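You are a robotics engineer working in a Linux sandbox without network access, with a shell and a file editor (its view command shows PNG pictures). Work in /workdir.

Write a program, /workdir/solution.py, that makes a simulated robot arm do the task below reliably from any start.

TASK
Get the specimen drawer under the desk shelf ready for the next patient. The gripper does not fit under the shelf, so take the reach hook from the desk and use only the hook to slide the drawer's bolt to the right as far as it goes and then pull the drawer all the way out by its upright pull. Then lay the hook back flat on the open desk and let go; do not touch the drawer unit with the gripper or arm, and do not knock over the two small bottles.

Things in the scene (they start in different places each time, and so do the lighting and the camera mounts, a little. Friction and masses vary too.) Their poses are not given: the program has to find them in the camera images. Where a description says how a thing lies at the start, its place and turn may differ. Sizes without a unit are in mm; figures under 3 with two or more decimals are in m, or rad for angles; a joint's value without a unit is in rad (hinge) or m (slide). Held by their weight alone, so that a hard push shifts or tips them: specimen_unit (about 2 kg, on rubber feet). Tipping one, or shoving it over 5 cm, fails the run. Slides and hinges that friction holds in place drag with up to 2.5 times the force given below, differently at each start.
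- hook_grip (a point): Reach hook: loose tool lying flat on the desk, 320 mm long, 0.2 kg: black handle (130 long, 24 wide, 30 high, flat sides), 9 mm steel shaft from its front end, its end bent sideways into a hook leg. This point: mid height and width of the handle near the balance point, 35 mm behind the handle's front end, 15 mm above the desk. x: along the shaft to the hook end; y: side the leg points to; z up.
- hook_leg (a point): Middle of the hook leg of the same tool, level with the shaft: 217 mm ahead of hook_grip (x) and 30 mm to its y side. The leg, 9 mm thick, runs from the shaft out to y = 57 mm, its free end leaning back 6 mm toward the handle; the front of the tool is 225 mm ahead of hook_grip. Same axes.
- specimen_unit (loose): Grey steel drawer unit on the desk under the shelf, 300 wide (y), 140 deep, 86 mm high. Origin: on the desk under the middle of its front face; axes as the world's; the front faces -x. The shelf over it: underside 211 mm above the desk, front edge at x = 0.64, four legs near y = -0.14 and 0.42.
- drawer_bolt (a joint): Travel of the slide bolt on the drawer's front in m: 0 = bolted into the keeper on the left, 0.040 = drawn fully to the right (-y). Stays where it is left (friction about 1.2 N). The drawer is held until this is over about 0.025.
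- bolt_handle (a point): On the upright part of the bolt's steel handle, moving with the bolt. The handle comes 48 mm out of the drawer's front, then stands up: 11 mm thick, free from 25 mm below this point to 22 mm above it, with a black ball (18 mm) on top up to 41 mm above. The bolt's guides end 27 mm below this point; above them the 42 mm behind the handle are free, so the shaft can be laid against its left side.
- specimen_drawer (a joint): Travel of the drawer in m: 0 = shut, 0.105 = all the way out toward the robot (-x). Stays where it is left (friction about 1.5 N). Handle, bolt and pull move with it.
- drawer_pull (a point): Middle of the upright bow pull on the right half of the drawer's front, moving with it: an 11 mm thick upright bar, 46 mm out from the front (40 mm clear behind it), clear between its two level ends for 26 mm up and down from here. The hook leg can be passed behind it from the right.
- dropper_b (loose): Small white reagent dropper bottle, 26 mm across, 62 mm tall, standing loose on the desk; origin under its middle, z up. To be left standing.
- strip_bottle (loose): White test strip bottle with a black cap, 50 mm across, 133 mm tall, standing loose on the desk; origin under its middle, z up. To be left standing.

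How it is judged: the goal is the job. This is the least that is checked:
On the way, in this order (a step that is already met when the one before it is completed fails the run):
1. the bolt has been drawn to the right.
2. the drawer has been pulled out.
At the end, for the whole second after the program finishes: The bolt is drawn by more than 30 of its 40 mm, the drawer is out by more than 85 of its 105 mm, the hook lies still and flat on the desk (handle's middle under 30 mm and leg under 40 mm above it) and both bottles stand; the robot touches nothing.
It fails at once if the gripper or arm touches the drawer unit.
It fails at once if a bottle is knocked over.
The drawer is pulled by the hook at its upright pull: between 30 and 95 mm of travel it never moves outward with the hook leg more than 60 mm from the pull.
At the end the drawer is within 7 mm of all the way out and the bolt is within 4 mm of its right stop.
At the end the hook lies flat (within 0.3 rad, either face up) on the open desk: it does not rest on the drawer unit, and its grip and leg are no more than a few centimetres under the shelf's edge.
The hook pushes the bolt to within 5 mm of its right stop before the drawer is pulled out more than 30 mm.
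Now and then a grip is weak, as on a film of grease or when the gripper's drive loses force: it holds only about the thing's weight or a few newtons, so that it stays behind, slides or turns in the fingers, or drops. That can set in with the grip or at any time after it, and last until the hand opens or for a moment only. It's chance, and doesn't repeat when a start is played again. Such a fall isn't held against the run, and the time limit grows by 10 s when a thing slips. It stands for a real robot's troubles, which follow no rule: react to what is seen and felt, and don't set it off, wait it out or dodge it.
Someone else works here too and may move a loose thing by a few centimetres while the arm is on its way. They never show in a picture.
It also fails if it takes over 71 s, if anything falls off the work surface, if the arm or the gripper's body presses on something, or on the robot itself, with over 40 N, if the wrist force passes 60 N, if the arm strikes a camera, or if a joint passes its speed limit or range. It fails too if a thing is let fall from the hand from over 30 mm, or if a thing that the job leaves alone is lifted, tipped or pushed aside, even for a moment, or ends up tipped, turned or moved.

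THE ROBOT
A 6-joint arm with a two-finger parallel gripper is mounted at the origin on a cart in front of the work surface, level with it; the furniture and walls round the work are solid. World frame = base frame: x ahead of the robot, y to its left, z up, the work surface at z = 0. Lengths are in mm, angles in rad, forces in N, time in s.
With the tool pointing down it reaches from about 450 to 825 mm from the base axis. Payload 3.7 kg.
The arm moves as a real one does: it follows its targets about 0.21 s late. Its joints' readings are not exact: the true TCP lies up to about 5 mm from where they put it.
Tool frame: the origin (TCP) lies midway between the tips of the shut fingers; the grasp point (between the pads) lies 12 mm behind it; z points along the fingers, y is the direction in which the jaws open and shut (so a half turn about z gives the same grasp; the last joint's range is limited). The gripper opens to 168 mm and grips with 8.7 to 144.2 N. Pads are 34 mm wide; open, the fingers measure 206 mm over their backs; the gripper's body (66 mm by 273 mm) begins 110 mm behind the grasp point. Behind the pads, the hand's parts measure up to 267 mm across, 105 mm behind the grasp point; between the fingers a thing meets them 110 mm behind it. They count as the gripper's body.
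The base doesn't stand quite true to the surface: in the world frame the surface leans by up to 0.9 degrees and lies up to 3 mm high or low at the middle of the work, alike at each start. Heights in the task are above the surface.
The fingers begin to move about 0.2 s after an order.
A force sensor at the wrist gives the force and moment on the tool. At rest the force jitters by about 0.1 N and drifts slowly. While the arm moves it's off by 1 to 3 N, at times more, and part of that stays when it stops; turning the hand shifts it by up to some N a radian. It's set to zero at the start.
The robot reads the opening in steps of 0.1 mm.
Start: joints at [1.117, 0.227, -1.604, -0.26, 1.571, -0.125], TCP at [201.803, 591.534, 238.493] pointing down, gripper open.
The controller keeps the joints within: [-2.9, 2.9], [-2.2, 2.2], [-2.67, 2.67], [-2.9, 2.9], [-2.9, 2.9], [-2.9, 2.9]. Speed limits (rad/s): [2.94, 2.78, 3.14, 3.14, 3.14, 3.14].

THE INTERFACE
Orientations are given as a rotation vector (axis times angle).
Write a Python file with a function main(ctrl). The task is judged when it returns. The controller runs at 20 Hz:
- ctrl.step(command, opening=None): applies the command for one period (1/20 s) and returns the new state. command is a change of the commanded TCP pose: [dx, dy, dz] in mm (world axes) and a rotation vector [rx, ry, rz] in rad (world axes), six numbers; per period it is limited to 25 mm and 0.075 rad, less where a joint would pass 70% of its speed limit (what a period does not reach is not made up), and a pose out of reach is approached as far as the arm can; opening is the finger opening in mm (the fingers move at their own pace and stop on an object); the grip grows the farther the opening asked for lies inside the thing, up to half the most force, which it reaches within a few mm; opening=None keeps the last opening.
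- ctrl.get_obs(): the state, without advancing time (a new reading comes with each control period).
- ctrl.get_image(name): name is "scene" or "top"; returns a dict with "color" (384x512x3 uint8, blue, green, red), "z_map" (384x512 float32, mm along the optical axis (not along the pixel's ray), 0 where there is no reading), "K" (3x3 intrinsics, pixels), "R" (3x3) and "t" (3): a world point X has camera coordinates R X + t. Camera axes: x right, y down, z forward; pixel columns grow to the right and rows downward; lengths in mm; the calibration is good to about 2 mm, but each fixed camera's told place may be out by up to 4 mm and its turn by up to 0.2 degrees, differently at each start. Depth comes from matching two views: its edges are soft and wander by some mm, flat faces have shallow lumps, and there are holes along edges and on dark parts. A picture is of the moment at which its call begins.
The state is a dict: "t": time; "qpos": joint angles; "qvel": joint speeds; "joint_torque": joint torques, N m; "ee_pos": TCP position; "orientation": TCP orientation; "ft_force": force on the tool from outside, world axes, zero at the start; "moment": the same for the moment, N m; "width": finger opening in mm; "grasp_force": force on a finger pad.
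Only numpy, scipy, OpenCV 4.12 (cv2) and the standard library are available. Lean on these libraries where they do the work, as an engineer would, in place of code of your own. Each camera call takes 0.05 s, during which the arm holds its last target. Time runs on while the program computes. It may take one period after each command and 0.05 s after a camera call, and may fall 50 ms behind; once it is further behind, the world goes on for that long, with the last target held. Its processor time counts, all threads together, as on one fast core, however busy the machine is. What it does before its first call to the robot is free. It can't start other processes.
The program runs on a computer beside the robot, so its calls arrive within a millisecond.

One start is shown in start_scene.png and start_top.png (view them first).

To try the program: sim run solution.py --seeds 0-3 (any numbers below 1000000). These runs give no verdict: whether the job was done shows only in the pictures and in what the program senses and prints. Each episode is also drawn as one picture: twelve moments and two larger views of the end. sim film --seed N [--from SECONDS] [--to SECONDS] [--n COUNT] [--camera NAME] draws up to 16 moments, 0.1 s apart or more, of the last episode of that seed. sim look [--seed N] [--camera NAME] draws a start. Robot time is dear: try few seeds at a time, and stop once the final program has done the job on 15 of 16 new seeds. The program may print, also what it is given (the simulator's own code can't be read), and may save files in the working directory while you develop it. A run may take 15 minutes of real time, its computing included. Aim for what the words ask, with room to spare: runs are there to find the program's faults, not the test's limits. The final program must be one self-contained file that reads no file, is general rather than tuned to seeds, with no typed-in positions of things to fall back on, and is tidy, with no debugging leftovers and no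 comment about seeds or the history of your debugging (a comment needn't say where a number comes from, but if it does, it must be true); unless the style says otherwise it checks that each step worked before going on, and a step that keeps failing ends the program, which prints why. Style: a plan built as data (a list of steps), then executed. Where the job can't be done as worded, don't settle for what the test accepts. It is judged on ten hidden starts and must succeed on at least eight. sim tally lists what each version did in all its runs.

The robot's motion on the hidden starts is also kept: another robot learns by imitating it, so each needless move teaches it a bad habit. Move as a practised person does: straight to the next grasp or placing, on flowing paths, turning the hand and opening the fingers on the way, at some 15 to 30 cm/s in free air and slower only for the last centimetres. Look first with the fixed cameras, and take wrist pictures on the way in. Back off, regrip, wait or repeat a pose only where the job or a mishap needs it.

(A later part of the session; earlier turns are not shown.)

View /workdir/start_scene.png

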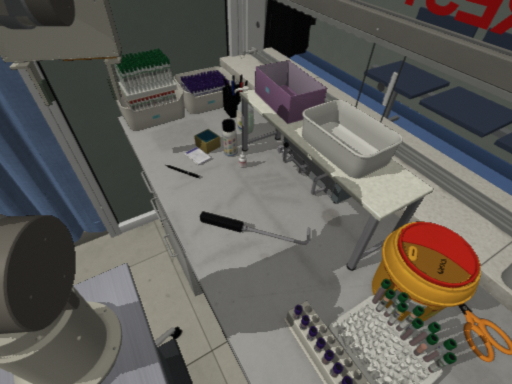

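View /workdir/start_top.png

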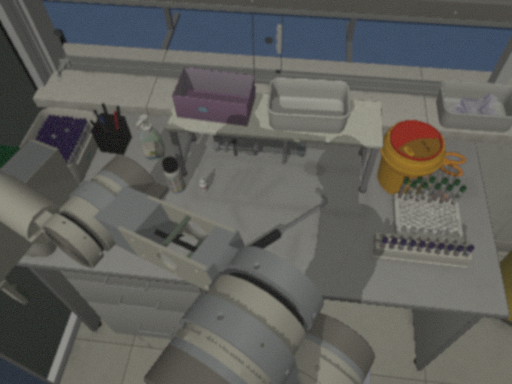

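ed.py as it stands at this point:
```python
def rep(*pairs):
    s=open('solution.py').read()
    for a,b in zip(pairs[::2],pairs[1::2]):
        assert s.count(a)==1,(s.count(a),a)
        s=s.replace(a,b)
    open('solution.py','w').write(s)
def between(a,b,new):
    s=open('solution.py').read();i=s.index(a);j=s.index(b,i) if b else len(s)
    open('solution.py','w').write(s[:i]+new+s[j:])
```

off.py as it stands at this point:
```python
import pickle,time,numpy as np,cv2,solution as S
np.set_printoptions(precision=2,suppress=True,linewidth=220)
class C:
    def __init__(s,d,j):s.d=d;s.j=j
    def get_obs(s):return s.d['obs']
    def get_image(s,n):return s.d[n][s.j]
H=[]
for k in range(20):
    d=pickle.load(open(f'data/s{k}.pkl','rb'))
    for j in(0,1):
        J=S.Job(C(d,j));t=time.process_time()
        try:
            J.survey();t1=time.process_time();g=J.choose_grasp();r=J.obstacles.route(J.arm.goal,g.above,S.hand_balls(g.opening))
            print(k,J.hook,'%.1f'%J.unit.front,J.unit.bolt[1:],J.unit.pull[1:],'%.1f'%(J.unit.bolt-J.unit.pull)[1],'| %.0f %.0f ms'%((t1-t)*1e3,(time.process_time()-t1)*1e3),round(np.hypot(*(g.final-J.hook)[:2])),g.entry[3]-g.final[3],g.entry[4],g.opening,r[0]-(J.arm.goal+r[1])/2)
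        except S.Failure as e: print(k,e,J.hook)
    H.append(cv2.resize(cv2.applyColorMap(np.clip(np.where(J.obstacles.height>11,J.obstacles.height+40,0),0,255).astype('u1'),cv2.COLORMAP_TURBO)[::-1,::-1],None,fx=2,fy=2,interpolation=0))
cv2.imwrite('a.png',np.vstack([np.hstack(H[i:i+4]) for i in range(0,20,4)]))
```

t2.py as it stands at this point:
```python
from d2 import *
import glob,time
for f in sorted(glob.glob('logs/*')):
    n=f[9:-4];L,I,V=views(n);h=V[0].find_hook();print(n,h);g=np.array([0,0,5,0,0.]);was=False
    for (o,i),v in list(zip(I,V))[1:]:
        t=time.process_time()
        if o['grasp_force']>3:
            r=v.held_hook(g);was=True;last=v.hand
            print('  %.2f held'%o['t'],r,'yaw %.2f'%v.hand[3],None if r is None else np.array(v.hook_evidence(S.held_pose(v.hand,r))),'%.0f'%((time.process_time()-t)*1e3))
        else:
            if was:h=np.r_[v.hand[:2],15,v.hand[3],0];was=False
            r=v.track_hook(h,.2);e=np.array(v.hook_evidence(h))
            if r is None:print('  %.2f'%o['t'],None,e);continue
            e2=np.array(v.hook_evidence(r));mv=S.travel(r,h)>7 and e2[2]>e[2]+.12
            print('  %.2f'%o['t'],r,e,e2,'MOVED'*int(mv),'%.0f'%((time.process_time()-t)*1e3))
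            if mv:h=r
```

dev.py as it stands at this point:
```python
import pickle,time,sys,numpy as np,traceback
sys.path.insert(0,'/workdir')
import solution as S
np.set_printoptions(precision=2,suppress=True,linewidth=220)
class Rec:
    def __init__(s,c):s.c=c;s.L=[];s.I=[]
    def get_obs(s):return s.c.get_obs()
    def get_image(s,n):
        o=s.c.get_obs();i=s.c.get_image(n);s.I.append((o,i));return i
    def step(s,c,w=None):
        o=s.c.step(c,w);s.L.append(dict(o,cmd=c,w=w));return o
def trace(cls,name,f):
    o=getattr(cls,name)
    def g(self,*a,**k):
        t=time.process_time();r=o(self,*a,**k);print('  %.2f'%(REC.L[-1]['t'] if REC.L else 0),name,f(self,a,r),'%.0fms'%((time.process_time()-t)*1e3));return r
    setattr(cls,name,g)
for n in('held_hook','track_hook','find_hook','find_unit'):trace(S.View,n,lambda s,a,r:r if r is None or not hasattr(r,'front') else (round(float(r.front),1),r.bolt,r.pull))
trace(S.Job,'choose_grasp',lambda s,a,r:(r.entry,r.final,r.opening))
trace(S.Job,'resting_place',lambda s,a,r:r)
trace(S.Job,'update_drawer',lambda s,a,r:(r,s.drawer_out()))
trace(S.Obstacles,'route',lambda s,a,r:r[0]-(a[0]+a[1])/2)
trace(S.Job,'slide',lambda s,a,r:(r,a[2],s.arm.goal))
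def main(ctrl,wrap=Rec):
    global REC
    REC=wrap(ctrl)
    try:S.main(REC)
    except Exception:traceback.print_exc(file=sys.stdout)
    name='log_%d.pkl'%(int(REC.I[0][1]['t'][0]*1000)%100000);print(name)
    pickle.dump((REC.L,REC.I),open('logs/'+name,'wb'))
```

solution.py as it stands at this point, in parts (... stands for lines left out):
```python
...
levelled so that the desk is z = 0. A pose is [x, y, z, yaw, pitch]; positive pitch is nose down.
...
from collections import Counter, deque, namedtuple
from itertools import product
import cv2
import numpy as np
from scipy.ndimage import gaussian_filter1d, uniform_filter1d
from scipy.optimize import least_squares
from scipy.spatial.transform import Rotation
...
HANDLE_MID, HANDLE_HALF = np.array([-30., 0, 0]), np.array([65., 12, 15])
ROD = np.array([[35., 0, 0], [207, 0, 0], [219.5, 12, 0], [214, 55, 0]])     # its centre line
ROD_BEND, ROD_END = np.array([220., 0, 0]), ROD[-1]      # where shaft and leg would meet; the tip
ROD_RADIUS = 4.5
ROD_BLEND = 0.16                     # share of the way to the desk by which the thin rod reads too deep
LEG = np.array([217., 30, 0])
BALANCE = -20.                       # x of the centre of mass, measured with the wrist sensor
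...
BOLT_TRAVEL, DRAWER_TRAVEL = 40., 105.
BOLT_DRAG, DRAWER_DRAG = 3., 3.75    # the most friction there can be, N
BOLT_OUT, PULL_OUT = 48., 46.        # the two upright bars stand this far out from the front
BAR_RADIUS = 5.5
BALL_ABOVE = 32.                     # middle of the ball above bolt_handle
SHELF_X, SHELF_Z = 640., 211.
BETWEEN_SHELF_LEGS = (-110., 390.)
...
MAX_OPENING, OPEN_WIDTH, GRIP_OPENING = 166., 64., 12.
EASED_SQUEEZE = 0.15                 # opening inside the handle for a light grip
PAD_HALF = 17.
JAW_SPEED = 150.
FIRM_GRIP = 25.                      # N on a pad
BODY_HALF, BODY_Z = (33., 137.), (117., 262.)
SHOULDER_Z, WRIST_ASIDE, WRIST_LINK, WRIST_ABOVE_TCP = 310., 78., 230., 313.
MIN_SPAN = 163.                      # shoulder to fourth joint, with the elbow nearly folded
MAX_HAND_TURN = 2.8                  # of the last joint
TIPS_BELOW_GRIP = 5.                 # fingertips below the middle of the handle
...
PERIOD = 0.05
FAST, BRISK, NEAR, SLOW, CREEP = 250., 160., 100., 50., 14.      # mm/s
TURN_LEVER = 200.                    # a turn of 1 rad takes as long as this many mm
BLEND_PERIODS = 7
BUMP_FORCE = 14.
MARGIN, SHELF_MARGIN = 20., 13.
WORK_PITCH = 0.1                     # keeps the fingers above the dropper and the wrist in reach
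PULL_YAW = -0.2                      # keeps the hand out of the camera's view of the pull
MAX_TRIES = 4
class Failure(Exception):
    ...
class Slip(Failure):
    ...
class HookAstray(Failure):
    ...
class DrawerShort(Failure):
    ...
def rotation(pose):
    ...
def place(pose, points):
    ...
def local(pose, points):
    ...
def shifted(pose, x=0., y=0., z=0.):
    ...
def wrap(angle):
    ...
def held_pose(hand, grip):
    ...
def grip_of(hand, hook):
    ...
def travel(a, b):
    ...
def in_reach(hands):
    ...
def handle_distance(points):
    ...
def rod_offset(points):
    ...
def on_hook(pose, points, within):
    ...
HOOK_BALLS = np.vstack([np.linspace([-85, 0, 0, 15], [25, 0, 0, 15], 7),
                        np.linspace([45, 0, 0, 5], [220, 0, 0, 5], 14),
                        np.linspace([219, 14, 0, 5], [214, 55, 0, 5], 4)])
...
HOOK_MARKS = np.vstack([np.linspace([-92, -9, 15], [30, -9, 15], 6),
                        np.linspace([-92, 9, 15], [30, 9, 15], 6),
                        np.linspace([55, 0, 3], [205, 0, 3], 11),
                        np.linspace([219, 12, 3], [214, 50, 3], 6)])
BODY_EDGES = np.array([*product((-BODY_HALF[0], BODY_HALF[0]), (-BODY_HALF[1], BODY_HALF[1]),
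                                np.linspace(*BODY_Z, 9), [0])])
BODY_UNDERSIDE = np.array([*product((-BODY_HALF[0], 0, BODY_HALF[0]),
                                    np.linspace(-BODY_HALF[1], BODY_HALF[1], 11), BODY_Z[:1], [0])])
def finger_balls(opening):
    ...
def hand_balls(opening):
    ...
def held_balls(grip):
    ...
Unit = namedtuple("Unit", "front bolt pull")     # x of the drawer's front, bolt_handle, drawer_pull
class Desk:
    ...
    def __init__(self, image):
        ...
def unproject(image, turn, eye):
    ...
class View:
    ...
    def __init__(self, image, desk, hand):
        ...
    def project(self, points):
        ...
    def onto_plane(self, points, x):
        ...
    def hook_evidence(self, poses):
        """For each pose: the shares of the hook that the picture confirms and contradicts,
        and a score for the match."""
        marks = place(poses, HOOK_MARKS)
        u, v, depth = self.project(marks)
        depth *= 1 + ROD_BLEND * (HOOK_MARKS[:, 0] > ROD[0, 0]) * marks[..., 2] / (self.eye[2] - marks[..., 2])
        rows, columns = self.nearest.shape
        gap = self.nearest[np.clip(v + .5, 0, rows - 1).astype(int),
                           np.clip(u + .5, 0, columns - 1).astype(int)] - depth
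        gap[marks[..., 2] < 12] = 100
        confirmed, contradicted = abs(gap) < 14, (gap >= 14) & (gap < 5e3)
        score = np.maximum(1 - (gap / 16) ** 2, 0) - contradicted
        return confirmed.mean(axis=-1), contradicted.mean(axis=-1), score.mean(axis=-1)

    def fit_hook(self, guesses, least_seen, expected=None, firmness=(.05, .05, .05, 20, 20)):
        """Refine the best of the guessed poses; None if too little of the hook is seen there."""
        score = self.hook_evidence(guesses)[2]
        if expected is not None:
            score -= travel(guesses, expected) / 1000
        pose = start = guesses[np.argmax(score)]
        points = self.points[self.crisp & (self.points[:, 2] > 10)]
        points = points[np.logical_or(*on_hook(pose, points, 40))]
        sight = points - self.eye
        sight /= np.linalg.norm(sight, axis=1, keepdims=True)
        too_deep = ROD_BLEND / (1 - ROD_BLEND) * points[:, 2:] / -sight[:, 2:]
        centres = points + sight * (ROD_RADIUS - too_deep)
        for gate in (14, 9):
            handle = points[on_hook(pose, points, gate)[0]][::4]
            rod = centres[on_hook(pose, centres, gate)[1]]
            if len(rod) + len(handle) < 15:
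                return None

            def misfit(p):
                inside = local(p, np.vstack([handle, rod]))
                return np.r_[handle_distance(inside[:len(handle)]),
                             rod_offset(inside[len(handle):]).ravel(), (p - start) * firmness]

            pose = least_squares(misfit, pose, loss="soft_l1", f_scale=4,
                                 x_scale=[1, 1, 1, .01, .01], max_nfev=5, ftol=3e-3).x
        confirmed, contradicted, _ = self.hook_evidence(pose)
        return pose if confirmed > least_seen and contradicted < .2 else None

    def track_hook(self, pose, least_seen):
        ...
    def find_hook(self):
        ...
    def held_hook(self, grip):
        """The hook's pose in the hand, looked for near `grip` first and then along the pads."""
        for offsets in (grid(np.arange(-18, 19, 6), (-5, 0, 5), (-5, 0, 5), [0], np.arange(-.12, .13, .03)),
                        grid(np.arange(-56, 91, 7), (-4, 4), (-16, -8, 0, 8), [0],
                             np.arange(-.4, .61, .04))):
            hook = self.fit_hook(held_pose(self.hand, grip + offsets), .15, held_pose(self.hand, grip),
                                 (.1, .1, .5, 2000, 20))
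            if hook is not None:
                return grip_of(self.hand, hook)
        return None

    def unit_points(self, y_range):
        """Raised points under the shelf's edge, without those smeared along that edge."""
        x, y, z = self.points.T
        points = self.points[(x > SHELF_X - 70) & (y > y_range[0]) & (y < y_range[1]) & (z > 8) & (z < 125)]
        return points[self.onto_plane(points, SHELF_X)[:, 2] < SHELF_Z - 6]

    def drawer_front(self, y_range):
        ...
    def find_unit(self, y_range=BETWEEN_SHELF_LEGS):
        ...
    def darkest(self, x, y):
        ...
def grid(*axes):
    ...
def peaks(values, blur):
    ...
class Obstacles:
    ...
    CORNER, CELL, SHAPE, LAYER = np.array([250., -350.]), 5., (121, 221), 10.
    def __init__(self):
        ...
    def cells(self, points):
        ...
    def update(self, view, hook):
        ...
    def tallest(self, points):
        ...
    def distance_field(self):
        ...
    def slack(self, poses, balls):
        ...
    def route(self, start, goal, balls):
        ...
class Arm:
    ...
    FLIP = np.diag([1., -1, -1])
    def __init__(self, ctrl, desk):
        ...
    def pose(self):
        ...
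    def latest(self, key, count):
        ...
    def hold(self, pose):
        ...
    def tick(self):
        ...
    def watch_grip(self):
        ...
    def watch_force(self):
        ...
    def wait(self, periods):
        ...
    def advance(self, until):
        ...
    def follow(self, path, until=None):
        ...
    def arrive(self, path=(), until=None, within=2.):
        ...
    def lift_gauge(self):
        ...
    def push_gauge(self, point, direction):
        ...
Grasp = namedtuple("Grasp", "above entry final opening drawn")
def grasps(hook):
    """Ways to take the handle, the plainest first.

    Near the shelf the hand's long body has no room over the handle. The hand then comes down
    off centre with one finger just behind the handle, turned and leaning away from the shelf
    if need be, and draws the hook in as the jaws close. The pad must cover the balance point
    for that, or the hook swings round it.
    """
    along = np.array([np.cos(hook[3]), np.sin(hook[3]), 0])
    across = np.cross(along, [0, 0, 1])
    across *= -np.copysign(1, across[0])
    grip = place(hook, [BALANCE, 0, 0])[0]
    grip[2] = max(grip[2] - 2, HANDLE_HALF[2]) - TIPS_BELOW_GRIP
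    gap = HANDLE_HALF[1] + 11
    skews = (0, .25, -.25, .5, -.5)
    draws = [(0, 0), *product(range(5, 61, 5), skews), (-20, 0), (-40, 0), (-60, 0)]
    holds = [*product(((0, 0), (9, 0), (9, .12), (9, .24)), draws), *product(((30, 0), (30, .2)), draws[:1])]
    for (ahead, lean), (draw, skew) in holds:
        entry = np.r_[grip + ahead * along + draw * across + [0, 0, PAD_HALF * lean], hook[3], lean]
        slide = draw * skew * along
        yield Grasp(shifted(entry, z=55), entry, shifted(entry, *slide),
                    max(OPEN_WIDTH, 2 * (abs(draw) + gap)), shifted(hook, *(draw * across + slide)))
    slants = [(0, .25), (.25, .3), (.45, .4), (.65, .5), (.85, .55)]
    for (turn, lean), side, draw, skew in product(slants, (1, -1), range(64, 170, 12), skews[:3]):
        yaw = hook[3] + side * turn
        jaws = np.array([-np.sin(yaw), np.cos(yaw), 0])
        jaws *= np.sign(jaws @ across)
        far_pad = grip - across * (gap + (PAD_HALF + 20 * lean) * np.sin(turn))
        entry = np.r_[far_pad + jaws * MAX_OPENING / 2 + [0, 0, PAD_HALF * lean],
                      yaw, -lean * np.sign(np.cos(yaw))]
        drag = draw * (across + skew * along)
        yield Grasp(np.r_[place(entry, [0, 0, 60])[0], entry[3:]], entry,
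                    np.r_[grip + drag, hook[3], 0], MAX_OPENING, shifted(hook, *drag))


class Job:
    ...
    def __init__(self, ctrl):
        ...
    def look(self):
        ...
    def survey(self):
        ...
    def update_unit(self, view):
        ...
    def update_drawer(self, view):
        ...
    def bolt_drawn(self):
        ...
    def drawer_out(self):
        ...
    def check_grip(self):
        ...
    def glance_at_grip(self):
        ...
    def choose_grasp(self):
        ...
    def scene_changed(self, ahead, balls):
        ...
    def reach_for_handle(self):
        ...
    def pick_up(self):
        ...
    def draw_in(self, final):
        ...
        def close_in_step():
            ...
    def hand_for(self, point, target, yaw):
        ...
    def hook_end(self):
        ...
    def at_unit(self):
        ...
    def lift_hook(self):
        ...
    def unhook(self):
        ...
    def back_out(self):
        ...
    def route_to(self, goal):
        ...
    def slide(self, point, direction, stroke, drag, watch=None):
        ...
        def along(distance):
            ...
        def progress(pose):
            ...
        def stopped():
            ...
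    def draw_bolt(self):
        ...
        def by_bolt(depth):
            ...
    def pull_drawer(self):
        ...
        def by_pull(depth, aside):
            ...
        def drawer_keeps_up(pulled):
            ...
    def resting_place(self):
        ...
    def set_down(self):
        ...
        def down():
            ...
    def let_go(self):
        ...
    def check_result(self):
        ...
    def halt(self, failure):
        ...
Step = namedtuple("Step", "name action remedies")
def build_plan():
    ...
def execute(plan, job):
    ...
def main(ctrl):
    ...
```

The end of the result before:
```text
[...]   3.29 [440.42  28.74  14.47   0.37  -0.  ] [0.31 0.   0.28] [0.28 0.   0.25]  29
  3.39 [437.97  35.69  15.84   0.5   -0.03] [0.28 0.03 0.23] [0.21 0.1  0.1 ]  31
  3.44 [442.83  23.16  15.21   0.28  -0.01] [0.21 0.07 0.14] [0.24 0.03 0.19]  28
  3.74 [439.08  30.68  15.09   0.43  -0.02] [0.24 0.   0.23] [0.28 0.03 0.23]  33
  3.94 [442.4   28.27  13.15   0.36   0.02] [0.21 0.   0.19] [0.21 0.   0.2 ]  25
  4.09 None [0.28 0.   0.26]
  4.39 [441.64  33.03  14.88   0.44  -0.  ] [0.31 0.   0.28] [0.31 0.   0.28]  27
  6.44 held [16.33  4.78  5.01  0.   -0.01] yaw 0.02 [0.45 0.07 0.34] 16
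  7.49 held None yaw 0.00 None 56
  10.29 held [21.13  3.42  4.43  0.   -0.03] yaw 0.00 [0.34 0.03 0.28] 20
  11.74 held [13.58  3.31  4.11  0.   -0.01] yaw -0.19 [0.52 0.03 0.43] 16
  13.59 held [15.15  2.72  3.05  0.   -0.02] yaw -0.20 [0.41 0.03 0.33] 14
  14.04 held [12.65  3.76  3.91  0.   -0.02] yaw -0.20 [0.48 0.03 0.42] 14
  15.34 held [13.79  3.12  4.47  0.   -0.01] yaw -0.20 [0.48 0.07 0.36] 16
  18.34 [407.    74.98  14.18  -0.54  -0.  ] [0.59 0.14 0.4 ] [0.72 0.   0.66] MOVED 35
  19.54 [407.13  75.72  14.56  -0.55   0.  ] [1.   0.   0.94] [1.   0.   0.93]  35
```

```bash
cd /workdir; python3 - <<'E'
from ed import *
rep('''        depth *= 1 + ROD_BLEND * (HOOK_MARKS[:, 0] > ROD[0, 0]) * marks[..., 2] / (self.eye[2] - marks[..., 2])
''','''        blend = ROD_BLEND * (HOOK_MARKS[:, 0] > ROD[0, 0]) * depth * marks[..., 2] / (self.eye[2] - marks[..., 2])
''',"columns - 1).astype(int)] - depth\n","columns - 1).astype(int)] - depth - blend\n",
"abs(gap) < 14, (gap >= 14) & (gap < 5e3)","abs(gap) < 14, (gap >= np.maximum(14, 10 + blend)) & (gap < 5e3)",
"confirmed > least_seen and contradicted < .2","confirmed > least_seen and contradicted < .22",
"*product(((30, 0), (30, .2)), draws[:1])]","*product(((30, 0), (30, .2)), draws[:41])]")
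between('        for offsets in (grid','    def unit_points','''        nearby = grid(np.arange(-18, 19, 6), (-5, 0, 5), (-5, 0, 5), [0], np.arange(-.12, .13, .03))
        anywhere = grid(np.arange(-56, 91, 7), (-4, 4), (-16, -8, 0, 8), [0], np.arange(-.6, .61, .04))
        expected = held_pose(self.hand, grip)
        for offsets, least_seen in ((nearby, .15), (anywhere, .25)):
            hook = self.fit_hook(held_pose(self.hand, grip + offsets), least_seen, expected,
                                 firmness=(.1, .1, .5, 2000, 20))
            if hook is not None:
                return grip_of(self.hand, hook)
        return None

''')
rep('''    holds = [*product(((0, 0), (9, 0), (9, .12), (9, .24)), draws), *product(((30, 0), (30, .2)), draws[:41])]
''','''    holds = [*product(((0, 0), (9, 0), (9, .12), (9, .24)), draws),
             *product(((30, 0), (30, .2)), (draw for draw in draws if 0 <= draw[0] <= 40))]
''')
E
OMP_NUM_THREADS=1 python3 off.py | sed 's/\] [0-9.]* \[.*|/] /'| grep "^11"; OMP_NUM_THREADS=1 python3 t2.py | grep -i "none\|moved"; rm logs/*; sim run dev.py --seeds 6,9-19 | grep -v "route\|track_hook\|drawn, pic\|find_unit\|update_drawer\|printed" | cut -c1-170
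```

```text
11 [531.11 -89.27  14.38   1.96   0.  ]  108 90 ms 36 0.0 0.2 116.0 [0. 0. 0. 0. 0.]
11 [531.13 -89.21  14.25   1.95  -0.01]  87 109 ms 50 0.0 0.2 126.0 [0. 0. 0. 0. 0.]
  2.82 [528.13  74.78  14.2    1.97   0.01] [0.59 0.14 0.22] [0.66 0.03 0.58] MOVED 30
  7.86 held None yaw 0.03 None 50
  10.76 None [0.31 0.03 0.25]
  11.91 [406.88 174.01  14.52   0.37  -0.  ] [0.69 0.31 0.34] [1.   0.   0.92] MOVED 25
  5.63 held None yaw 1.56 None 59
  5.18 held None yaw 0.72 None 45
  4.91 held None yaw 0.92 None 46
  2.74 [453.76  80.53  14.33   0.86   0.  ] [ 0.28  0.52 -0.32] [0.62 0.07 0.52] MOVED 26
  17.70 [393.52 -10.74  13.7   -0.43  -0.01] [0.62 0.07 0.5 ] [0.69 0.   0.62] MOVED 31
  2.74 [440.45  28.23  14.41   0.37   0.  ] [ 0.41  0.59 -0.22] [1.  0.  0.9] MOVED 28
  4.09 None [0.28 0.   0.26]
  18.34 [407.    74.98  14.18  -0.54  -0.  ] [0.59 0.14 0.4 ] [0.72 0.   0.66] MOVED 29
seed 6: ran (19.68 s, 0.13 s of it while the program computed)
  peaks (forces smoothed over 0.04 s; joint_speed as a share of its limit): {'wrist_N': 21.85, 'joint_speed': 0.42}
      0.00 find_hook [551.74  15.55  14.38   1.65   0.  ] 119ms
      0.00 choose_grasp (array([503.21, -28.77,  15.1 ,   1.9 ,   0.3 ]), array([477.46, -10.13,  10.  ,   1.65,   0.  ]), 166.0) 80ms
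      7.13 held_hook None 69ms
      8.08 held_hook [12.68  0.86  2.86  0.   -0.02] 12ms
      10.33 slide (True, np.float64(40.0), array([516.98, 188.15,  86.39,   0.  ,   0.1 ])) 64ms
      11.83 held_hook [10.09  1.5   5.68  0.   -0.02] 20ms
      15.38 slide (True, np.float32(105.0), array([400.4 ,  77.38,  68.57,  -0.2 ,   0.1 ])) 156ms
      15.83 resting_place [406.4    4.13   9.52  -0.68   0.02] 22ms
    Done: bolt drawn 35 mm, drawer out 106 mm, hook laid down.
    log_14817.pkl
seed 9: ran (18.85 s, 0.2 s of it while the program computed)
  peaks (forces smoothed over 0.04 s; joint_speed as a share of its limit): {'wrist_N': 23.99, 'joint_speed': 0.39}; upsets: ['reach_hook was moved 22 mm at 2.6 s']
      0.00 find_hook [451.9    9.07  14.77   1.24   0.  ] 148ms
      0.00 choose_grasp (array([445.5 ,  -9.88,  10.  ,   1.24,   0.  ]), array([445.5 ,  -9.88,  10.  ,   1.24,   0.  ]), 64.0) 44ms
      2.99 choose_grasp (array([427.58, -21.11,  10.  ,   1.27,   0.  ]), array([427.58, -21.11,  10.  ,   1.27,   0.  ]), 64.0) 52ms
      5.54 held_hook None 60ms
      6.89 held_hook [15.58  1.59  4.6   0.   -0.  ] 12ms
      9.39 slide (True, np.float64(40.0), array([505.04, 230.58,  89.96,   0.  ,   0.1 ])) 90ms
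      10.89 held_hook [12.51  1.88  4.09  0.   -0.01] 20ms
      14.39 slide (True, np.float32(105.0), array([392.34, 123.16,  56.66,  -0.2 ,   0.1 ])) 162ms
      14.84 resting_place [398.34  49.98  10.99  -0.68   0.01] 20ms
    Done: bolt drawn 40 mm, drawer out 105 mm, hook laid down.
    log_25517.pkl
seed 10: ran (20.53 s, 0.13 s of it while the program computed)
  peaks (forces smoothed over 0.04 s; joint_speed as a share of its limit): {'wrist_N': 6.63, 'joint_speed': 0.4}
      0.00 find_hook [531.11 -89.27  14.38   1.96   0.  ] 100ms
      0.00 choose_grasp (array([494.92, -93.12,  13.4 ,   1.96,   0.2 ]), array([494.92, -93.12,  13.4 ,   1.96,   0.2 ]), np.float64(116.0)) 97ms
      6.28 held_hook [-17.44  -1.57  -2.81   0.    -0.18] 16ms
      8.23 held_hook [-21.64   2.88  -1.84   0.    -0.21] 16ms
      10.73 slide (True, np.float64(40.0), array([538.53, 166.78,  66.95,   0.  ,   0.21])) 84ms
    Trying again to draw the bolt: the bolt is not seen.
      11.33 held_hook [-17.06   1.68  -1.28   0.    -0.22] 16ms
      11.98 held_hook [-23.48   1.57  -3.17   0.    -0.22] 14ms
      13.63 slide (True, np.float64(0.4859875447634465), array([540.61, 166.28,  67.12,   0.  ,   0.22])) 57ms
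    Trying again to draw the bolt: the bolt is not seen.
      14.13 held_hook [-23.87   1.58  -1.62   0.    -0.22] 16ms
      14.73 held_hook [-23.64   1.99  -3.96   0.    -0.2 ] 12ms
      16.33 slide (True, np.float64(0.35265891949285333), array([540.84, 164.99,  68.58,   0.  ,   0.2 ])) 54ms
    Trying again to draw the bolt: the bolt is not seen.
      16.83 held_hook [-25.28   2.36  -2.81   0.    -0.24] 16ms
      17.43 held_hook [-23.79   2.31  -4.51   0.    -0.18] 16ms
      19.08 slide (True, np.float64(0.7419229236288629), array([541.7 , 163.89,  68.54,   0.  ,   0.18])) 54ms
    Stopped: could not draw the bolt: the bolt is not seen.
    log_11379.pkl
seed 11: ran (19.58 s, 0.13 s of it while the program computed)
  peaks (forces smoothed over 0.04 s; joint_speed as a share of its limit): {'wrist_N': 24.52, 'joint_speed': 0.4}
      0.00 find_hook [535.61  99.09  14.63   2.15   0.01] 124ms
      0.00 choose_grasp (array([491.55,  56.9 ,  10.  ,   2.15,   0.  ]), array([491.55,  56.9 ,  10.  ,   2.15,   0.  ]), np.float64(166.0)) 60ms
      6.93 held_hook None 44ms
      8.23 held_hook [ 5.87  0.99  0.04  0.   -0.06] 16ms
      10.38 slide (True, np.float64(40.0), array([500.86, 231.01,  79.55,   0.  ,   0.1 ])) 76ms
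      11.88 held_hook [ 2.26  0.56  1.9   0.   -0.06] 16ms
      15.43 slide (True, np.float32(105.0), array([387.46, 120.86,  51.53,  -0.2 ,   0.1 ])) 165ms
      15.88 resting_place [393.46  47.68  13.25  -0.32   0.06] 21ms
    Done: bolt drawn 32 mm, drawer out 106 mm, hook laid down.
    log_23678.pkl
seed 12: ran (18.04 s, 0.14 s of it while the program computed)
  peaks (forces smoothed over 0.04 s; joint_speed as a share of its limit): {'wrist_N': 27.86, 'joint_speed': 0.33}
      0.00 find_hook [434.69  45.31  14.48   0.71  -0.  ] 157ms
      0.00 choose_grasp (array([419.48,  32.33,  10.  ,   0.71,   0.  ]), array([419.48,  32.33,  10.  ,   0.71,   0.  ]), 64.0) 44ms
      5.14 held_hook None 54ms
      6.24 held_hook [19.45  0.21  2.73  0.   -0.01] 20ms
      8.59 slide (True, np.float64(40.0), array([505.44, 194.98,  92.79,   0.  ,   0.1 ])) 88ms
      10.04 held_hook [15.62  0.15  3.94  0.   -0.01] 16ms
      13.79 slide (True, np.float32(105.0), array([388.44,  89.03,  66.61,  -0.2 ,   0.1 ])) 168ms
      14.24 resting_place [394.44  55.8   11.16  -0.56   0.01] 20ms
    Done: bolt drawn 38 mm, drawer out 106 mm, hook laid down.
    log_7417.pkl
seed 13: ran (20.82 s, 0.12 s of it while the program computed)
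  peaks (forces smoothed over 0.04 s; joint_speed as a share of its limit): {'wrist_N': 16.06, 'joint_speed': 0.32}; upsets: ['reach_hook was moved 32 mm at 3.2 s']
      0.00 find_hook [600.06 129.97  14.83  -1.88   0.  ] 107ms
      0.00 choose_grasp (array([595.59, 204.98,  18.5 ,  -2.53,   0.5 ]), array([441.41, 158.83,  10.  ,  -1.88,   0.  ]), 166.0) 57ms
      4.17 choose_grasp (array([575.84, 177.88,  18.5 ,  -2.51,   0.5 ]), array([468.22, 157.86,  10.  ,  -1.86,   0.  ]), 166.0) 64ms
      8.07 held_hook [13.76 -4.23  6.48  0.   -0.02] 16ms
      9.42 held_hook [12.13 -1.76  2.55  0.   -0.04] 16ms
      11.52 slide (True, np.float64(40.0), array([494.87, 234.3 ,  84.4 ,   0.  ,   0.1 ])) 71ms
      13.02 held_hook [ 9.05  0.1   2.22  0.   -0.03] 12ms
      16.57 slide (True, np.float32(105.0), array([380.81, 122.75,  65.08,  -0.2 ,   0.1 ])) 157ms
      17.02 resting_place [386.81  69.56  13.04  -0.32   0.03] 22ms
    Done: bolt drawn 36 mm, drawer out 106 mm, hook laid down.
    log_6374.pkl
seed 14: ran (19.41 s, 0.11 s of it while the program computed)
  peaks (forces smoothed over 0.04 s; joint_speed as a share of its limit): {'wrist_N': 22.24, 'joint_speed': 0.4}
      0.00 find_hook [541.6  -30.4   14.7    1.39  -0.01] 104ms
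      0.00 choose_grasp (array([483.91, -40.24,  10.  ,   1.39,   0.  ]), array([483.91, -40.24,  10.  ,   1.39,   0.  ]), np.float64(156.0)) 51ms
      6.31 held_hook None 68ms
      7.66 held_hook [10.23  5.41  5.53  0.   -0.01] 16ms
      10.01 slide (True, np.float64(40.0), array([511.89, 175.6 ,  85.25,   0.  ,   0.1 ])) 78ms
      11.51 held_hook [ 6.86  4.53  5.33  0.   -0.02] 17ms
      15.16 slide (True, np.float32(105.0), array([394.08,  64.78,  65.18,  -0.2 ,   0.1 ])) 165ms
      15.61 resting_place [400.08  11.58   9.82  -0.56   0.02] 20ms
    Done: bolt drawn 38 mm, drawer out 105 mm, hook laid down.
    log_9596.pkl
seed 15: ran (18.45 s, 0.1 s of it while the program computed)
  peaks (forces smoothed over 0.04 s; joint_speed as a share of its limit): {'wrist_N': 24.68, 'joint_speed': 0.42}
      0.00 find_hook [473.61 -15.44  14.33   1.63   0.  ] 76ms
      0.00 choose_grasp (array([474.87, -35.4 ,  10.  ,   1.63,   0.  ]), array([474.87, -35.4 ,  10.  ,   1.63,   0.  ]), 64.0) 44ms
      5.70 held_hook None 53ms
      7.10 held_hook [18.05 -3.65  4.12  0.   -0.  ] 16ms
      9.05 slide (True, np.float64(40.0), array([506.3 , 180.89,  89.98,   0.  ,   0.1 ])) 63ms
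      10.55 held_hook [22.7  -4.74  4.23  0.   -0.  ] 16ms
      14.00 slide (True, np.float32(105.0), array([389.71,  75.59,  68.4 ,  -0.2 ,   0.1 ])) 144ms
      14.45 resting_place [395.71  62.3   10.86  -0.68   0.  ] 22ms
    Done: bolt drawn 34 mm, drawer out 105 mm, hook laid down.
    log_16676.pkl
seed 16: ran (19.32 s, 0.17 s of it while the program computed)
  peaks (forces smoothed over 0.04 s; joint_speed as a share of its limit): {'wrist_N': 23.46, 'joint_speed': 0.4}; upsets: ['reach_hook was moved 20 mm at 1.9 s']
      0.00 find_hook [441.91 124.69  14.38   1.7    0.  ] 91ms
      0.00 choose_grasp (array([444.54, 104.86,  10.  ,   1.7 ,   0.  ]), array([444.54, 104.86,  10.  ,   1.7 ,   0.  ]), 64.0) 52ms
      2.64 choose_grasp (array([462.54, 102.06,  10.  ,   1.69,   0.  ]), array([462.54, 102.06,  10.  ,   1.69,   0.  ]), 64.0) 50ms
      5.14 held_hook [19.14 -2.55  6.41  0.   -0.04] 10ms
      6.49 held_hook [19.08  6.47  3.58  0.   -0.01] 12ms
      8.69 slide (True, np.float64(40.0), array([501.68, 172.23,  90.13,   0.  ,   0.1 ])) 69ms
      10.19 held_hook [14.52  5.44  4.26  0.   -0.01] 20ms
      13.74 slide (True, np.float32(105.0), array([387.06,  59.6 ,  68.19,  -0.2 ,   0.1 ])) 156ms
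      14.19 resting_place [393.06 -93.65  10.82   0.28   0.01] 19ms
      17.89 find_hook [410.22 -84.5   14.91   0.29  -0.  ] 115ms
    Done: bolt drawn 37 mm, drawer out 104 mm, hook laid down.
    log_11441.pkl
seed 17: ran (18.24 s, 0.09 s of it while the program computed)
  peaks (forces smoothed over 0.04 s; joint_speed as a share of its limit): {'wrist_N': 7.69, 'joint_speed': 0.42}
      0.00 find_hook [505.06  74.31  15.48   1.66   0.01] 72ms
      0.00 choose_grasp (array([486.84,  52.68,  10.  ,   1.66,   0.  ]), array([486.84,  52.68,  10.  ,   1.66,   0.  ]), np.float64(86.0)) 48ms
      5.09 held_hook None 60ms
      6.79 held_hook [12.36 -0.65  0.1   0.   -0.03] 12ms
      8.99 slide (True, np.float64(40.0), array([497.66, 151.94,  85.34,   0.  ,   0.1 ])) 75ms
      10.49 held_hook [11.54  0.2   1.49  0.   -0.03] 16ms
      14.04 slide (True, np.float32(105.0), array([380.19,  40.21,  54.83,  -0.2 ,   0.1 ])) 152ms
      14.49 resting_place [386.19 -53.    13.91  -0.32   0.03] 25ms
    Done: bolt drawn 38 mm, drawer out 105 mm, hook laid down.
    log_11355.pkl
seed 18: ran (18.92 s, 0.12 s of it while the program computed)
  peaks (forces smoothed over 0.04 s; joint_speed as a share of its limit): {'wrist_N': 13.17, 'joint_speed': 0.39}; upsets: ['reach_hook was moved 35 mm at 2.5 s']
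      0.00 find_hook [507.7   36.4   15.15   1.12  -0.  ] 144ms
      0.00 choose_grasp (array([485.5 ,  24.91,  10.  ,   1.12,   0.  ]), array([485.5 ,  24.91,  10.  ,   1.12,   0.  ]), np.float64(76.0)) 49ms
      2.98 choose_grasp (array([486.35,  54.75,  10.  ,   1.15,   0.  ]), array([486.35,  54.75,  10.  ,   1.15,   0.  ]), np.float64(146.0)) 48ms
      5.92 held_hook None 55ms
      7.08 held_hook [15.41 -2.23  3.52  0.   -0.01] 12ms
      9.32 slide (True, np.float64(40.0), array([513.64, 178.14,  87.91,   0.  ,   0.1 ])) 73ms
      10.82 held_hook [16.17 -1.03  3.95  0.   -0.02] 16ms
      14.47 slide (True, np.float32(105.0), array([394.53,  71.83,  60.64,  -0.2 ,   0.1 ])) 158ms
      14.93 resting_place [400.53  18.58  11.36  -0.68   0.02] 17ms
    Done: bolt drawn 39 mm, drawer out 106 mm, hook laid down.
    log_16863.pkl
seed 19: ran (19.97 s, 0.12 s of it while the program computed)
  peaks (forces smoothed over 0.04 s; joint_speed as a share of its limit): {'wrist_N': 25.29, 'joint_speed': 0.39}
      0.00 find_hook [539.01  80.22  13.84   2.16   0.  ] 102ms
      0.00 choose_grasp (array([503.48,  43.37,  12.04,   2.16,   0.12]), array([503.48,  43.37,  12.04,   2.16,   0.12]), np.float64(146.0)) 64ms
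      6.27 held_hook [ 9.77  4.21  2.72  0.   -0.11] 16ms
      8.02 held_hook [ 0.65  0.58  0.72  0.   -0.12] 16ms
      10.37 slide (True, np.float64(40.0), array([508.68, 200.37,  68.68,   0.  ,   0.12])) 103ms
      11.92 held_hook [-0.59 -0.4   2.6   0.   -0.12] 20ms
      15.87 slide (True, np.float32(105.0), array([391.68,  92.21,  32.65,  -0.2 ,   0.12])) 168ms
      16.32 resting_place [397.68  18.94  12.35  -0.32   0.12] 20ms
    Done: bolt drawn 45 mm, drawer out 107 mm, hook laid down.
    log_7775.pkl
12 run
```

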